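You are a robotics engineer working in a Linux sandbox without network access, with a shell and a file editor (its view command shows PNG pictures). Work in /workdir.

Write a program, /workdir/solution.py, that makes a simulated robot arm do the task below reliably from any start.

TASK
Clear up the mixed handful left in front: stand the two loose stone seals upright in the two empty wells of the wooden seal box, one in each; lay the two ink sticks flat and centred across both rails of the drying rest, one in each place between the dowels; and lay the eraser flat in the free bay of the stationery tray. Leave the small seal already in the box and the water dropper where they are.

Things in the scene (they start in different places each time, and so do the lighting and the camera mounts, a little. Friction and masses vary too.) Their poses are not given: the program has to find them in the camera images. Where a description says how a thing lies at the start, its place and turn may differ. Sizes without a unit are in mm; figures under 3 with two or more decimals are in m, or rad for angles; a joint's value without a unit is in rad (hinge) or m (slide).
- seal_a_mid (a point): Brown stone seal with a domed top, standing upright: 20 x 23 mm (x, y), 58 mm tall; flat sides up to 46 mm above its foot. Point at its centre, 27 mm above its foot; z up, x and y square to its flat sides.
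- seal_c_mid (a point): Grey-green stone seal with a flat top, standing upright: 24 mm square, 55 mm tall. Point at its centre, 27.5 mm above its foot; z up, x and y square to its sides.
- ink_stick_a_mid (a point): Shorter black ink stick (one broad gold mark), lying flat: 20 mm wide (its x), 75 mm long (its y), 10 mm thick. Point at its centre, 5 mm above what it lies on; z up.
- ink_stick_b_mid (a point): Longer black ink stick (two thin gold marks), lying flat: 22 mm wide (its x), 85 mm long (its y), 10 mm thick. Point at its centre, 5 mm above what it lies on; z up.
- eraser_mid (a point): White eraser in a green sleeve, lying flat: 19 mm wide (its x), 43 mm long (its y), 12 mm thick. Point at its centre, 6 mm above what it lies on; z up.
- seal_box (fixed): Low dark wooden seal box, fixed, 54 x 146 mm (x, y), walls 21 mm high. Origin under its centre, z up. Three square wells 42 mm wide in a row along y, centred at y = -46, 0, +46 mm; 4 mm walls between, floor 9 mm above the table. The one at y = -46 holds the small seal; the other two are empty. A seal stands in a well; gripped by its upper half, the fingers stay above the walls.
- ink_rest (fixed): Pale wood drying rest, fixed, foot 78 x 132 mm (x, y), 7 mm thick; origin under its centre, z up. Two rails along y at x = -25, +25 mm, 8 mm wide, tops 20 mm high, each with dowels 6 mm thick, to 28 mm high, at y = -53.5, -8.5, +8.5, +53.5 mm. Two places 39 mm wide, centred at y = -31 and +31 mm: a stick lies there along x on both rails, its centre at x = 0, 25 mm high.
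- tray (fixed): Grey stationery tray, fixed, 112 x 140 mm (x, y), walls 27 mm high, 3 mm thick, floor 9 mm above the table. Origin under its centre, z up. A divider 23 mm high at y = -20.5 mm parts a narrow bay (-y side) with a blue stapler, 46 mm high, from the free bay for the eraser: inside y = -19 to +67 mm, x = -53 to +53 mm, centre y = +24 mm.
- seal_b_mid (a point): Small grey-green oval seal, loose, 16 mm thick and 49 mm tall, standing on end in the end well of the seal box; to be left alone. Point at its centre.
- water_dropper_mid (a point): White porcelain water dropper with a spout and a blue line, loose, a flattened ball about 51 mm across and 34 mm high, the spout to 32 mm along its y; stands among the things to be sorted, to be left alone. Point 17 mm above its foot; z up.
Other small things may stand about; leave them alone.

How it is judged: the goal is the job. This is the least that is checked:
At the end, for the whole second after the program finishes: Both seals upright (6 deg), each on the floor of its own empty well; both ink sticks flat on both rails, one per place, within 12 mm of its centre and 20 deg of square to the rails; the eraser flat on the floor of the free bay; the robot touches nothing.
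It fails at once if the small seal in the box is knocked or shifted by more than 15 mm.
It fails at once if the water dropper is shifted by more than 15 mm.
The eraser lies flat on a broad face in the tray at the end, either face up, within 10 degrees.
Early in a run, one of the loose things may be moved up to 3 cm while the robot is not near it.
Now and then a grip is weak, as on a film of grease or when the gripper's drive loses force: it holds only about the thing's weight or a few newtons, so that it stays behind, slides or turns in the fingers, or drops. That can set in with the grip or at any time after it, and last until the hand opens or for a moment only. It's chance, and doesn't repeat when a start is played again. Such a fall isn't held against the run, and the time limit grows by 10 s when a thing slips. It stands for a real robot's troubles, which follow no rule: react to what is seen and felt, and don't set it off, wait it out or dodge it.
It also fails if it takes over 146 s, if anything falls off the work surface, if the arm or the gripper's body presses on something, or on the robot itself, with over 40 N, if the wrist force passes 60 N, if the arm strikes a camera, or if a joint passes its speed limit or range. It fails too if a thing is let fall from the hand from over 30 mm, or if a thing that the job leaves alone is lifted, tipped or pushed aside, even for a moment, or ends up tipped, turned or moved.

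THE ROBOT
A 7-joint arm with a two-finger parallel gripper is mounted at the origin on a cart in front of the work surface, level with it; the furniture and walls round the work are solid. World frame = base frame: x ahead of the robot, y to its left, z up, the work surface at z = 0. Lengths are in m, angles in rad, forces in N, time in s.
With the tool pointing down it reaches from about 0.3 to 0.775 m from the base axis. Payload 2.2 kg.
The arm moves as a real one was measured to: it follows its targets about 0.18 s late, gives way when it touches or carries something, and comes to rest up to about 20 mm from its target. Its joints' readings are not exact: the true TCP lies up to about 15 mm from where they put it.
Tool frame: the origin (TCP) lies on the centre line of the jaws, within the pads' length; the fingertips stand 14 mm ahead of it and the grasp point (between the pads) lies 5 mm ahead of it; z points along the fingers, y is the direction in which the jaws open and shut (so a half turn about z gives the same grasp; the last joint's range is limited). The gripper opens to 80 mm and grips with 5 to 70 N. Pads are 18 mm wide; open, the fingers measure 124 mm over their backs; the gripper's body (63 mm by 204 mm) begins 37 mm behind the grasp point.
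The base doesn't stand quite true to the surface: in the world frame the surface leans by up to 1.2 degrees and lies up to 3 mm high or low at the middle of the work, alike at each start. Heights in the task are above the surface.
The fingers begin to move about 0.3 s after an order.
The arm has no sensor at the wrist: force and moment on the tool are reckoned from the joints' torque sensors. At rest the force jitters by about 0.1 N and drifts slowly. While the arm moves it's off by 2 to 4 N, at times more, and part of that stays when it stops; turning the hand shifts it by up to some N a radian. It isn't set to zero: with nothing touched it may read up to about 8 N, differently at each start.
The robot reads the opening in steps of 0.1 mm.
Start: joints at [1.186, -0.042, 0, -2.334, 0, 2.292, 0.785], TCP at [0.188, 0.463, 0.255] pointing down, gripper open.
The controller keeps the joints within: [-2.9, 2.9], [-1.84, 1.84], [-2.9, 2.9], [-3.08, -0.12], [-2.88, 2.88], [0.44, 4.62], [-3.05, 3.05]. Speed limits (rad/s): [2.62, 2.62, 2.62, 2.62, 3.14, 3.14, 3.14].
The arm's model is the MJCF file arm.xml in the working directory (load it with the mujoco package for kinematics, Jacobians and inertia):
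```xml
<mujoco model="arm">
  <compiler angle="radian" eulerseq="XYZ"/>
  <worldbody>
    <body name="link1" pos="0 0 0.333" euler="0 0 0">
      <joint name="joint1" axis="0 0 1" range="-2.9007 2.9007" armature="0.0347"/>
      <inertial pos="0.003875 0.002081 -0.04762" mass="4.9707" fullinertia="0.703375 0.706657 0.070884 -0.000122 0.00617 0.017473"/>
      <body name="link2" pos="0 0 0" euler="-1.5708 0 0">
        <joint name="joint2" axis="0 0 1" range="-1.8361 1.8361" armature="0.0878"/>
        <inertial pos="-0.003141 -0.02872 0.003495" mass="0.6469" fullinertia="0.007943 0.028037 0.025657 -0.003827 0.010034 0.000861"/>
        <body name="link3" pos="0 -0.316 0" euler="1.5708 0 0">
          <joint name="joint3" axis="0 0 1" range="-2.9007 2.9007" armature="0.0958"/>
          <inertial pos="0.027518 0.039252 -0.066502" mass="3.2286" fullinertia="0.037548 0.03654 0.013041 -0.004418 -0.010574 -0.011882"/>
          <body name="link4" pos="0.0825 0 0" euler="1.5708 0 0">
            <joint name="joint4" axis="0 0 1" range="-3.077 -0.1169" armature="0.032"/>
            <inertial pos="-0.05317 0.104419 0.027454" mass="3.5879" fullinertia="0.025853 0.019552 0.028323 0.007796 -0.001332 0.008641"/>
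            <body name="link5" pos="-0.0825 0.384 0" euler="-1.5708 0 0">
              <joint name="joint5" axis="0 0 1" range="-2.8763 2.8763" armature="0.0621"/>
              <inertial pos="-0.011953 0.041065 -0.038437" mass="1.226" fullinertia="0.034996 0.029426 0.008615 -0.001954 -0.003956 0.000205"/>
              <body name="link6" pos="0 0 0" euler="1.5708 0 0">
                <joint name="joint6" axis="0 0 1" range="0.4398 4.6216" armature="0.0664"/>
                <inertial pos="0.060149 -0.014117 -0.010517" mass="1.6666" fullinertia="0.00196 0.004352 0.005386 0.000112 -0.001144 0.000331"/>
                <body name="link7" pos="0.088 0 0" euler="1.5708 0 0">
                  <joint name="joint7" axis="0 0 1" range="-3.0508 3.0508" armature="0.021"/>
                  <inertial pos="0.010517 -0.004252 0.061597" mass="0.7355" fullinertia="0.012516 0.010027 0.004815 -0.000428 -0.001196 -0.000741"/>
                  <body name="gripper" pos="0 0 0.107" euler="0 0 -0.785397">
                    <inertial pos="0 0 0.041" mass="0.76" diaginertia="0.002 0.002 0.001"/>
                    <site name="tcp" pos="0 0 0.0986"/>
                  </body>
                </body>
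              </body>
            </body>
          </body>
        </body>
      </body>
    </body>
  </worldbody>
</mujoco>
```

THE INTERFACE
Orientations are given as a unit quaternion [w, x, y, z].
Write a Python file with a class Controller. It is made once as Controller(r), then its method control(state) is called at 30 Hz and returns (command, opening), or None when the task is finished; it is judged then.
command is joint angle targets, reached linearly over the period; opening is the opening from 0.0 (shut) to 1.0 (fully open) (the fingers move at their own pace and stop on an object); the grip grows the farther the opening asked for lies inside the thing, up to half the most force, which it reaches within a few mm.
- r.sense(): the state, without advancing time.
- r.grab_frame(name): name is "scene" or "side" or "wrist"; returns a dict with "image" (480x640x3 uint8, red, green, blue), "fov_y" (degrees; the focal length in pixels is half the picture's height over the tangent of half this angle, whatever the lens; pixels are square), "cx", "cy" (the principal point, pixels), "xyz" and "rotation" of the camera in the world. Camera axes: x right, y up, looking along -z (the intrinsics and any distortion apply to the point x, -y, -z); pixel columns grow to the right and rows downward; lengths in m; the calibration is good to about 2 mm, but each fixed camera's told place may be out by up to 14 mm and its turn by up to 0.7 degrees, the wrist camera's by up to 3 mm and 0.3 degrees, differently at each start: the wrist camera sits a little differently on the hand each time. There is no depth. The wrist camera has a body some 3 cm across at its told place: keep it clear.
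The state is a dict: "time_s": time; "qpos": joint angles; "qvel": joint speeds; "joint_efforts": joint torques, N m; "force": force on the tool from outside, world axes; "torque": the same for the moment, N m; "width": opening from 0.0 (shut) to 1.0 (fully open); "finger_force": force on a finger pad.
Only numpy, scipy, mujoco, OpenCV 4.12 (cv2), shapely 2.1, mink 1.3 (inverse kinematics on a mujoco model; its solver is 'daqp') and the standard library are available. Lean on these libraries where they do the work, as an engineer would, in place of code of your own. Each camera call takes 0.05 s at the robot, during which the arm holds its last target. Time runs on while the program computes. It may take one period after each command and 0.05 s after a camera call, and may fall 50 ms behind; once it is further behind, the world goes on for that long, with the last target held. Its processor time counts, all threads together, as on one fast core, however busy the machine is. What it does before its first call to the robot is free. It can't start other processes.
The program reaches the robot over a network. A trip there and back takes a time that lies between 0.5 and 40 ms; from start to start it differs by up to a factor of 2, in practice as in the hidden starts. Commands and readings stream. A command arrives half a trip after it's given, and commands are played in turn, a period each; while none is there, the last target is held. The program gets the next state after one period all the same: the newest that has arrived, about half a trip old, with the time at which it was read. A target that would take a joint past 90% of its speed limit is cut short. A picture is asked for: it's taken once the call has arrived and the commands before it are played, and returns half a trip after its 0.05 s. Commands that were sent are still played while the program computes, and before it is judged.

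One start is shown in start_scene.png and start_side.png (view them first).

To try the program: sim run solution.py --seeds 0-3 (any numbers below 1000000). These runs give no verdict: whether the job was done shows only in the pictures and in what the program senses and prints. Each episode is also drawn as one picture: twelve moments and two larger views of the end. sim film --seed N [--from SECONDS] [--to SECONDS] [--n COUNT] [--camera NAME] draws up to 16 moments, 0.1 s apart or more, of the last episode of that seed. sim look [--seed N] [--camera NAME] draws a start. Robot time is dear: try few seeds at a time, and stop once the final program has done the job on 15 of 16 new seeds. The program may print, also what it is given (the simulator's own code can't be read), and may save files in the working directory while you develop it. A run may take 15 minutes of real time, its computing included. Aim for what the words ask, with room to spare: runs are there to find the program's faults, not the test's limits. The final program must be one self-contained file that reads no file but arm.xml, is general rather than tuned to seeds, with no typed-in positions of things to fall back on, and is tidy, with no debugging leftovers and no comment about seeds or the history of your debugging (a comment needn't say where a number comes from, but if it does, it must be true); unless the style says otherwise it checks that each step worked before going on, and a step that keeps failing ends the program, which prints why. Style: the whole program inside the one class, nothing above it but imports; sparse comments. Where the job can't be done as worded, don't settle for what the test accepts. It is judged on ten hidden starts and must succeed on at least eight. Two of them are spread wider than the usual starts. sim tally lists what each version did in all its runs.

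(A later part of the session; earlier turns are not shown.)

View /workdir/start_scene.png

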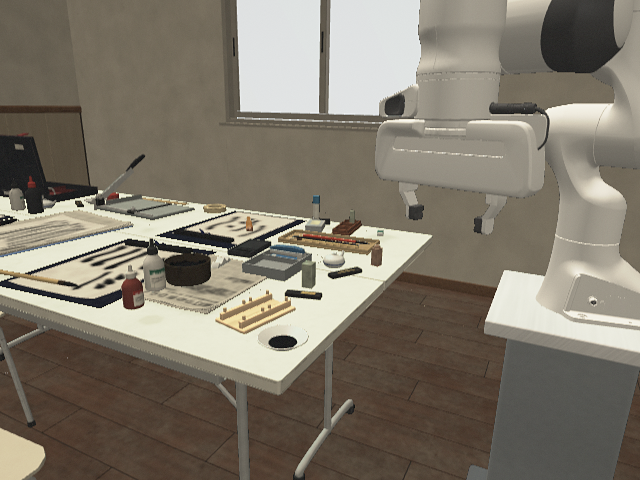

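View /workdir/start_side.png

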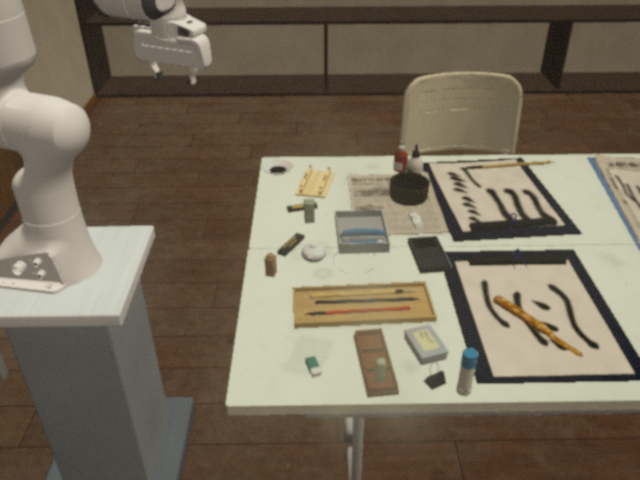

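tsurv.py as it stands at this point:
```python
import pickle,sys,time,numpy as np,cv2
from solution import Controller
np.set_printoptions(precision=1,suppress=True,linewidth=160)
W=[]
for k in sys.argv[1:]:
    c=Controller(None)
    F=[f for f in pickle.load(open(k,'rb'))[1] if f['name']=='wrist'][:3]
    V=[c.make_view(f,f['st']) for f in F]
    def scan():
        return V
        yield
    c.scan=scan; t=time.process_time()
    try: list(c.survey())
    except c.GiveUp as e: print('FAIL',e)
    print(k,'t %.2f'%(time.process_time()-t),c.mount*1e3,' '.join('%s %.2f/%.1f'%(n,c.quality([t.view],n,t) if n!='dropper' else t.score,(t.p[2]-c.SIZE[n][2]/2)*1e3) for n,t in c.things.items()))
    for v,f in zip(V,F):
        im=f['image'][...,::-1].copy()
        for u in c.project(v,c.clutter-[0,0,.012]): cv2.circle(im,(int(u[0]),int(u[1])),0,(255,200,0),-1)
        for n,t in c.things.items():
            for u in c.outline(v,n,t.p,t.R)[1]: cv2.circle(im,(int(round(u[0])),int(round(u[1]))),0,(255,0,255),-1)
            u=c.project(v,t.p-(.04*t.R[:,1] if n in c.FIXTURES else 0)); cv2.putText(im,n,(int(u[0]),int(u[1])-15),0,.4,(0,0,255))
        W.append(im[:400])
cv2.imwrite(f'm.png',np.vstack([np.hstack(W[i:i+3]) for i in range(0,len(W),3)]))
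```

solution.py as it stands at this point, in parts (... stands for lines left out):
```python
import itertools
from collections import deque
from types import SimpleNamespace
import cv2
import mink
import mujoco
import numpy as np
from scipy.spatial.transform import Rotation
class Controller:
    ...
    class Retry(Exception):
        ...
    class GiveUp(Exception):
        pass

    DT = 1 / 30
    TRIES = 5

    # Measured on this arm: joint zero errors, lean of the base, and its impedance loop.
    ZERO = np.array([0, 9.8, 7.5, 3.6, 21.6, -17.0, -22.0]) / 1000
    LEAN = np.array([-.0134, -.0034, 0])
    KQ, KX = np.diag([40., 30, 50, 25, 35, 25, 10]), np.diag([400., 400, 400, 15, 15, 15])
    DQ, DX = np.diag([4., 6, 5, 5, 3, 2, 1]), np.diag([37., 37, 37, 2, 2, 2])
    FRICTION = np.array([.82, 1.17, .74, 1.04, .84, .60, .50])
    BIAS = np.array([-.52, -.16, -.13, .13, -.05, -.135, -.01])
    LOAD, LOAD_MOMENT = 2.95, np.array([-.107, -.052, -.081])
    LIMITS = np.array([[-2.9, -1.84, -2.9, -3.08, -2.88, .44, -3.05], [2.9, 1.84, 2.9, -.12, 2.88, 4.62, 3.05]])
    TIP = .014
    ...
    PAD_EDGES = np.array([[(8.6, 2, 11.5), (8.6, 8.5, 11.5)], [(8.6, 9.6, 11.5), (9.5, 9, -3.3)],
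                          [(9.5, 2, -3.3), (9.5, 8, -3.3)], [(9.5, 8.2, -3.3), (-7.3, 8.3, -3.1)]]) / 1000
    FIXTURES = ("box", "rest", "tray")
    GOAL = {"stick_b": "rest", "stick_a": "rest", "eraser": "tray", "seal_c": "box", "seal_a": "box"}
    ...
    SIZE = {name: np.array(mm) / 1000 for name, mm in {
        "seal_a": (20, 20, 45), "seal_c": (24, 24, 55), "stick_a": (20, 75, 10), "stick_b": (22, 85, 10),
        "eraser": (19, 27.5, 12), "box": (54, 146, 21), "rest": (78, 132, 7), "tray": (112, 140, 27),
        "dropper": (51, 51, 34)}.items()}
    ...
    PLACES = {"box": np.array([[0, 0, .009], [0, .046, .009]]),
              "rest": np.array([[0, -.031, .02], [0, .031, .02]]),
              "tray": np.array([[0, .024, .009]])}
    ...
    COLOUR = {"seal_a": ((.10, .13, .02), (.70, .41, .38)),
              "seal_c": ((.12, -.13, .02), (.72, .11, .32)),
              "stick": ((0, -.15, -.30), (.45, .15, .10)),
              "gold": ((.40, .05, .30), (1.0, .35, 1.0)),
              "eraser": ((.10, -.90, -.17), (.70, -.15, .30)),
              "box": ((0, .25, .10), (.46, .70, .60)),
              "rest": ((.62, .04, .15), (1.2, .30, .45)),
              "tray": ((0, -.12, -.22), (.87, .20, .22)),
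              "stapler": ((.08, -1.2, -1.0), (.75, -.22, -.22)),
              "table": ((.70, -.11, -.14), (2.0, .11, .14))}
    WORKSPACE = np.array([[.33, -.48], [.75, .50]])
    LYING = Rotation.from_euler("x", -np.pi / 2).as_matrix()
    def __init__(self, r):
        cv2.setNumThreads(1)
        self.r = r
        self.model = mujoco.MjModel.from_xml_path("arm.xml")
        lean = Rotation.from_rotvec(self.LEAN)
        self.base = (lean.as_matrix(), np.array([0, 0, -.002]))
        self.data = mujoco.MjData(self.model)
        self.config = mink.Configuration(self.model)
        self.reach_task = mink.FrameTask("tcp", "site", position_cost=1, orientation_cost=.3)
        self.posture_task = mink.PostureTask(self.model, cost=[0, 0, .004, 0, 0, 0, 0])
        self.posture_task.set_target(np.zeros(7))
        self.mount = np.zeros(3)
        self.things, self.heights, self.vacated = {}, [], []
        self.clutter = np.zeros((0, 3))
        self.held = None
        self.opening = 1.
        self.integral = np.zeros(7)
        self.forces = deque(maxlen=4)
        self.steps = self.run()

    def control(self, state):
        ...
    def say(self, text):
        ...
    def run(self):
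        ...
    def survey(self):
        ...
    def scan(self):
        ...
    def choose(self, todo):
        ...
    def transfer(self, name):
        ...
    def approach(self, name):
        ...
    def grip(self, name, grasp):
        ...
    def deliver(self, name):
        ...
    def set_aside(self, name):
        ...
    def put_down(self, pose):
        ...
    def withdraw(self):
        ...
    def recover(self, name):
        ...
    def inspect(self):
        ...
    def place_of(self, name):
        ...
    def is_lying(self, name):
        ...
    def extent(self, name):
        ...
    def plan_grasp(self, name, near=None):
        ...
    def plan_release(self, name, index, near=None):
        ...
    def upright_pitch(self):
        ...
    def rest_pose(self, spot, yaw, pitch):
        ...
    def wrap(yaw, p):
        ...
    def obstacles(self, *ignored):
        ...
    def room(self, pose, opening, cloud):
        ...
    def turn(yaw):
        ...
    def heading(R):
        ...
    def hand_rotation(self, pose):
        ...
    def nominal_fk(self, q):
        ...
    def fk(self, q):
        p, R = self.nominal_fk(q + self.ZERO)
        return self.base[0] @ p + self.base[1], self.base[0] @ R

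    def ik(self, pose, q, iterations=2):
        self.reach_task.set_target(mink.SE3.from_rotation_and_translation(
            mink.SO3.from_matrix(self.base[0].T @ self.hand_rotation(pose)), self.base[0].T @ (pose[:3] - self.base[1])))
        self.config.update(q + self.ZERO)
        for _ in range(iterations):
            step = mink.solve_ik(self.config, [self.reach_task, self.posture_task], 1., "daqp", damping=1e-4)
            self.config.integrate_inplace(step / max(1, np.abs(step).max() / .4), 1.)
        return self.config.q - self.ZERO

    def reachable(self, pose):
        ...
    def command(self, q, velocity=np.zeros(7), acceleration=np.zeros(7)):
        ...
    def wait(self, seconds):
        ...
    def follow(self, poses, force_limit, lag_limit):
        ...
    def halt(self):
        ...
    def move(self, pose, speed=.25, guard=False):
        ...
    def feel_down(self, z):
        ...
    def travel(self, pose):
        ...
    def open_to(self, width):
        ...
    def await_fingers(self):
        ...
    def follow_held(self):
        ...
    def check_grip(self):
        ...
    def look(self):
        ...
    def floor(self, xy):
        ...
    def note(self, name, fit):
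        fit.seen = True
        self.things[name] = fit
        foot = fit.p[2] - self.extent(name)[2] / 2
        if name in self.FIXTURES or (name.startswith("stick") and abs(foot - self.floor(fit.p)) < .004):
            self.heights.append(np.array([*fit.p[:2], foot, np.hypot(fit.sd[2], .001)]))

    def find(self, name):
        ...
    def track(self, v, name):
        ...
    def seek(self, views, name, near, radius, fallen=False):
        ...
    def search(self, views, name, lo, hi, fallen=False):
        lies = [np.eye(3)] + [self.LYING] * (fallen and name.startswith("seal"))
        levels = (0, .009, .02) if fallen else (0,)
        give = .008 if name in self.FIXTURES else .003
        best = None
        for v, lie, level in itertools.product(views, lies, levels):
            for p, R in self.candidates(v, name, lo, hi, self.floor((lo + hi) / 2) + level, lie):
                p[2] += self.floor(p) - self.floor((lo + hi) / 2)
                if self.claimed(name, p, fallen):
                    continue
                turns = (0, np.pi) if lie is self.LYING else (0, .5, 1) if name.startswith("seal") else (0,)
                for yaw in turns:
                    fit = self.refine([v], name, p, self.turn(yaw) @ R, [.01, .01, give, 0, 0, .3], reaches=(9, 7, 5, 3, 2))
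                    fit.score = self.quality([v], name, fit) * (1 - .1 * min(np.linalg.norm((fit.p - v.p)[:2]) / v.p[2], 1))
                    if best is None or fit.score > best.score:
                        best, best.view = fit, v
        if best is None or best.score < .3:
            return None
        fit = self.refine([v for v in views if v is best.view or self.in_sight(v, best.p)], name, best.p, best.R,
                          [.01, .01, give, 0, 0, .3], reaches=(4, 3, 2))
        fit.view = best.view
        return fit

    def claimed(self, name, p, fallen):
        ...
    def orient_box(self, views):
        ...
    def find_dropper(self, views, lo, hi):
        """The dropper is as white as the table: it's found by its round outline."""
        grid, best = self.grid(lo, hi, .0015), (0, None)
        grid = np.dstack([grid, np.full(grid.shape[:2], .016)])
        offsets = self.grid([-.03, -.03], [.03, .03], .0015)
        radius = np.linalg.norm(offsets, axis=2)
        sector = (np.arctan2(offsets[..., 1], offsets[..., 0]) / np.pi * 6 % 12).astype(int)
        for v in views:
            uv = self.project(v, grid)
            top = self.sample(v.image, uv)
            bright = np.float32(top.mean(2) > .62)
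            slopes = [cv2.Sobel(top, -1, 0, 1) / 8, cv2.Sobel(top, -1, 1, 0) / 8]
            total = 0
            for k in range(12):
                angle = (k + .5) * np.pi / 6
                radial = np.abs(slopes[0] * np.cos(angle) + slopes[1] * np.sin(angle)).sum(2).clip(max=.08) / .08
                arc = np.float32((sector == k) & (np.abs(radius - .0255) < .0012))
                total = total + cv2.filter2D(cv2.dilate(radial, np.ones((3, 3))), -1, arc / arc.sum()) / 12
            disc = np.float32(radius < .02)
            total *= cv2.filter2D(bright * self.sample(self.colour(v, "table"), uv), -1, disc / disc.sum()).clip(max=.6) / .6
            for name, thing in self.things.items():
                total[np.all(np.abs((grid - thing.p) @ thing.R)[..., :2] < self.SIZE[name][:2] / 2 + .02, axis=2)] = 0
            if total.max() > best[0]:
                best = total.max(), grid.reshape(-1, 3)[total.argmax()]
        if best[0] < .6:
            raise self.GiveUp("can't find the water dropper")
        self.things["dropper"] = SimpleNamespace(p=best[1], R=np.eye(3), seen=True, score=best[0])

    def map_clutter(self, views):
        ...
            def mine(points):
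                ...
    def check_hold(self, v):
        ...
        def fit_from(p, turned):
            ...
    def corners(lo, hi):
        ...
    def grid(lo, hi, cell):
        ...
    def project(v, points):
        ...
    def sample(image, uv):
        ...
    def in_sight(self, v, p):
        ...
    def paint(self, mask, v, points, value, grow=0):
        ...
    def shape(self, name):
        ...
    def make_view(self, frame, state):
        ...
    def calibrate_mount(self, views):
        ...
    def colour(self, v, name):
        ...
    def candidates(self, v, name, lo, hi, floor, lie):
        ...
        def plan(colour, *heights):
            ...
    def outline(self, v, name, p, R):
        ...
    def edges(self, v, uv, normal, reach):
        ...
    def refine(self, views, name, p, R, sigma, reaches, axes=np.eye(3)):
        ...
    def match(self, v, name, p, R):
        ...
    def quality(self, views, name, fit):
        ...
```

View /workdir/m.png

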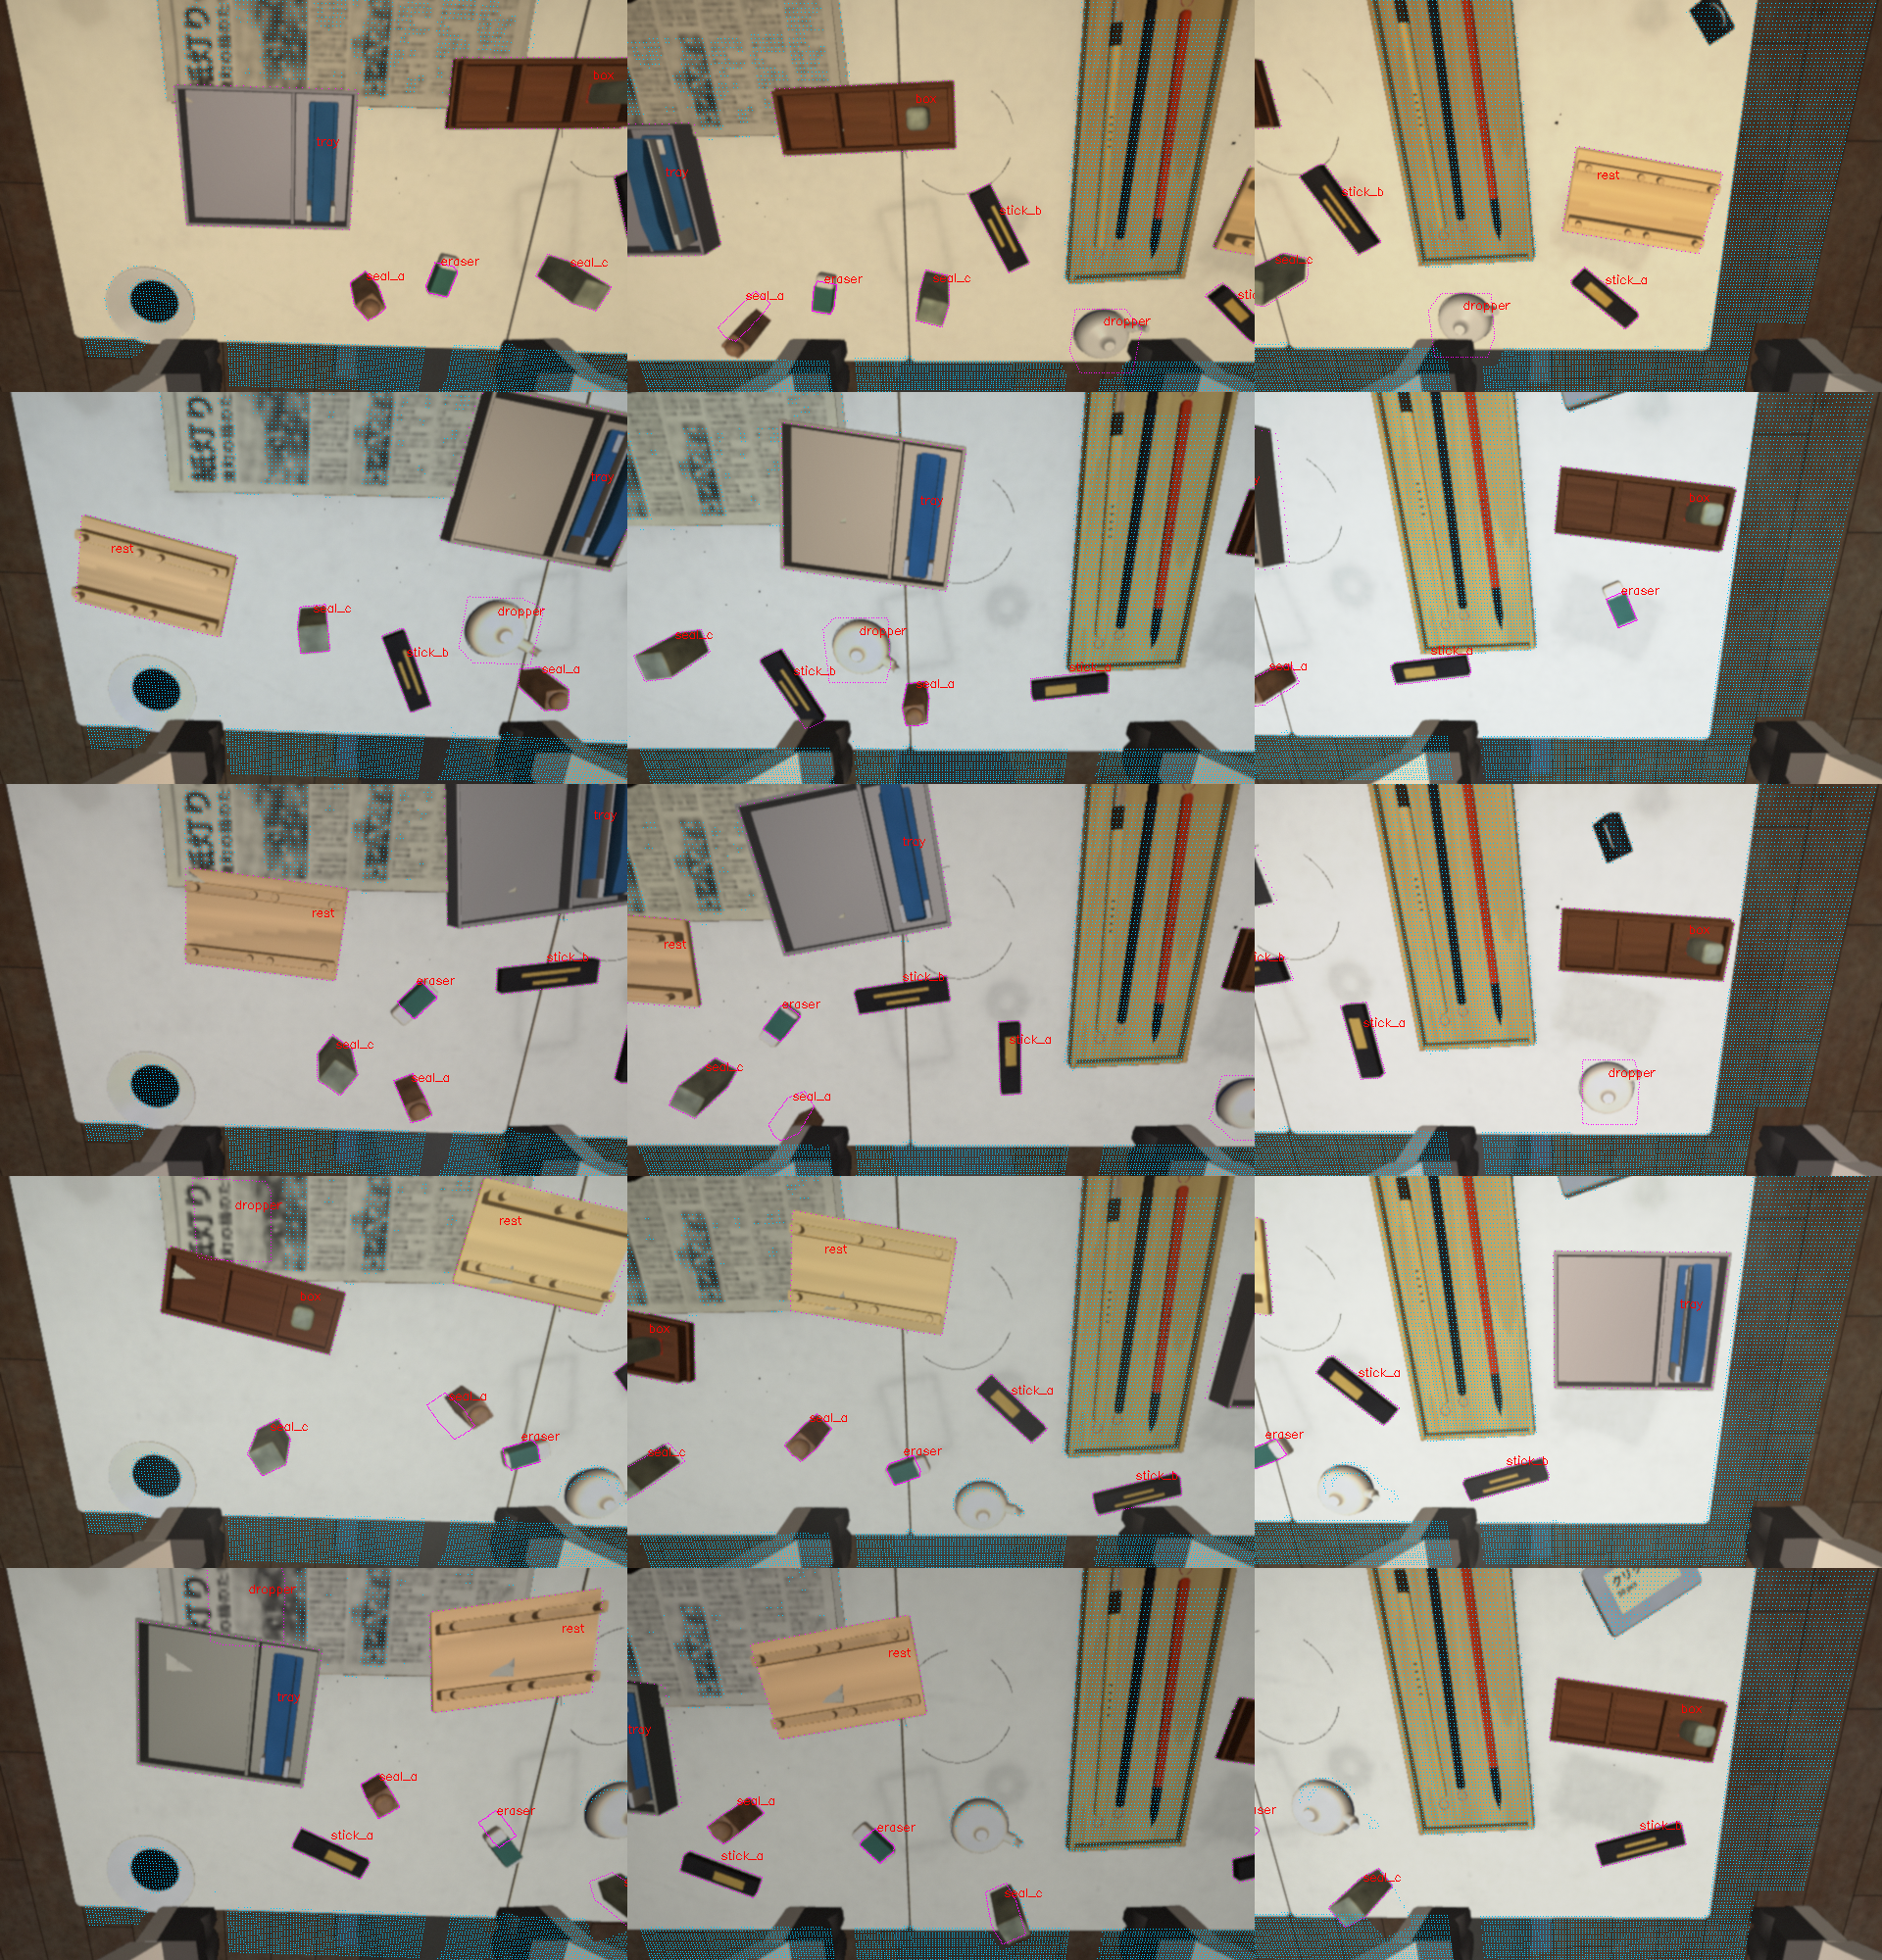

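```bash
cd /workdir; cat > ed.py <<'E'
def sub(*pairs,fn='solution.py'):
    s=open(fn).read()
    for a,b in zip(pairs[::2],pairs[1::2]):
        assert s.count(a)==1,(s.count(a),a)
        s=s.replace(a,b)
    open(fn,'w').write(s)
E
python - <<'E'
from ed import sub
sub('''        lean = Rotation.from_rotvec(self.LEAN)
        self.base = (lean.as_matrix(), np.array([0, 0, -.002]))
''','',
'LEAN = np.array([-.0134, -.0034, 0])','LEAN = Rotation.from_rotvec([-.0134, -.0034, 0]).as_matrix()',
'return self.base[0] @ p + self.base[1], self.base[0] @ R','return self.LEAN @ p, self.LEAN @ R',
'self.base[0].T @ self.hand_rotation(pose)), self.base[0].T @ (pose[:3] - self.base[1])))','self.LEAN.T @ self.hand_rotation(pose)), self.LEAN.T @ pose[:3]))',
'if name in self.FIXTURES or (name.st','if name in ("box", "rest") or (name.st',
'give = .008 if name in self.FIXTURES else .003','give = {"box": .008, "rest": .008, "tray": .0005}.get(name, .002)',
'''        fit = self.refine([v for v in views if v is best.view or self.in_sight(v, best.p)], name, best.p, best.R,
                          [.01, .01, give, 0, 0, .3], reaches=(4, 3, 2))
        fit.view = best.view
        return fit
''','''        return best
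''',
'if best is None or best.score < .3:\n            return None\n        return best','return best if best is not None and best.score > .3 else None',
'''            bright = np.float32(top.mean(2) > .62)
''','',
'''            total = 0
''','''            rough = np.float32(np.hypot(*slopes).sum(2) > .04)
            total = 0
''',
'''            disc = np.float32(radius < .02)
            total *= cv2.filter2D(bright * self.sample(self.colour(v, "table"), uv), -1, disc / disc.sum()).clip(max=.6) / .6
''','''            disc, ring = np.float32(radius < .02), np.float32((radius > .033) & (radius < .039))
            total *= cv2.filter2D(self.sample(self.colour(v, "table"), uv), -1, disc / disc.sum()).clip(max=.6) / .6
            total *= 1 - cv2.filter2D(rough, -1, ring / ring.sum())
''',
'offsets = self.grid([-.03, -.03], [.03, .03], .0015)','offsets = self.grid([-.039, -.039], [.039, .039], .0015)',
'if best[0] < .6:','if best[0] < .45:')
E
python tsurv.py d/s[2-6].pkl
cat > go.sh <<'E'
cat solution.py devwrap.py > dev.py; sim run dev.py --seeds $1
E
sh go.sh 3
```

```text
d/s2.pkl t 3.62 [0.2 0.4 1. ] box 0.95/0.9 rest 0.95/0.7 tray 0.83/0.8 stick_b 0.97/0.6 stick_a 0.67/-1.5 eraser 0.49/-0.8 seal_c 0.98/-0.9 seal_a 0.87/-0.8 dropper 0.82/-1.0
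d/s3.pkl t 4.12 [-1.6  0.  -1.4] box 0.95/-0.1 rest 0.88/0.1 tray 0.45/-1.2 stick_b 0.98/-0.3 stick_a 0.61/-2.6 eraser 0.55/-1.5 seal_c 0.99/-0.4 seal_a 0.91/-1.5 dropper 0.89/-1.0
d/s4.pkl t 3.81 [ 0.4 -0.2  2. ] box 0.94/-0.3 rest 0.90/1.4 tray 0.62/0.1 stick_b 0.94/0.3 stick_a 0.94/-0.8 eraser 0.83/0.7 seal_c 1.00/-2.0 seal_a 0.96/-0.2 dropper 0.92/-1.0
d/s5.pkl t 4.07 [-0.2  0.6 -2.4] box 0.91/0.9 rest 0.93/1.3 tray 0.86/0.5 stick_b 0.83/-0.6 stick_a 0.68/-0.5 eraser 0.59/-0.5 seal_c 0.99/-2.0 seal_a 0.92/-0.1 dropper 0.85/-1.0
d/s6.pkl t 3.58 [0.4 1.6 0.6] box 0.96/0.2 rest 0.95/0.5 tray 0.51/-0.0 stick_b 0.60/-0.6 stick_a 0.65/-1.1 eraser 0.75/-1.9 seal_c 0.98/-2.9 seal_a 0.98/-0.2 dropper 0.86/-1.0
seed 3: ran (68.73 s, 4.16 s of it while the program computed)
  peaks (forces smoothed over 0.04 s; joint_speed as a share of its limit): {'wrist_N': 5.33, 'joint_speed': 0.63}
  printed:
      11.2 s     grip stick_a room 10.0 open 40 pose [ 0.446 -0.277  0.014  0.835  0.   ]
      14.5 s     hold stick_a dp [-0.5 -0.  -0.1] pitch 0.0 w 19.6 f 35.0
      15.8 s     touch True at -0.5 mm
      18.2 s  stick_a is in the rest
      20.5 s     grip seal_c room 10.0 open 44 pose [ 0.478  0.034  0.04  -0.274  0.   ]
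      25.1 s     hold seal_c dp [0.2 0.  4.3] pitch -6.8 w 23.7 f 28.1
      26.8 s     touch False at -5.7 mm
      26.8 s  no contact felt at the support's height
      29.2 s  seal_c is in the box
      32.6 s     grip stick_b room 10.0 open 42 pose [ 0.537 -0.028  0.015  0.489  0.   ]
      36.0 s     hold stick_b dp [-0.9  0.   0.6] pitch 0.6 w 21.5 f 35.0
      37.3 s     touch True at -0.2 mm
      39.7 s  stick_b is in the rest
      43.0 s     grip seal_a room 10.0 open 40 pose [0.434 0.217 0.041 0.742 0.   ]
      47.3 s     hold seal_a dp [ 2.1 -0.   0.4] pitch -7.9 w 19.7 f 35.0
      48.6 s     touch True at -0.3 mm
      51.1 s  seal_a is in the box
      54.2 s     grip eraser room 10.0 open 39 pose [ 0.466  0.143  0.016 -0.202  0.   ]
      58.1 s     hold eraser dp [0. 0. 0.] pitch 0.0 w 17.3 f 35.0
      59.4 s     touch True at -0.4 mm
      61.8 s  eraser is in the tray
      67.4 s  done: everything seen in its place
       final stick_b [-0.6 31.8 20.7] 0.1
       final stick_a [ -0.6 -30.6  20.9] 0.1
       final eraser [ 0.  24.1  2.1] 89.8
       final seal_c [-1.1 -4.6 22.9] 0.6
       final seal_a [-0.5 46.7 18.5] 89.3
       log 216033801 mount [0.  0.6 1.2]
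seed 3 drawn, picture: /workdir/pics/film_8_3.png
1 run
```

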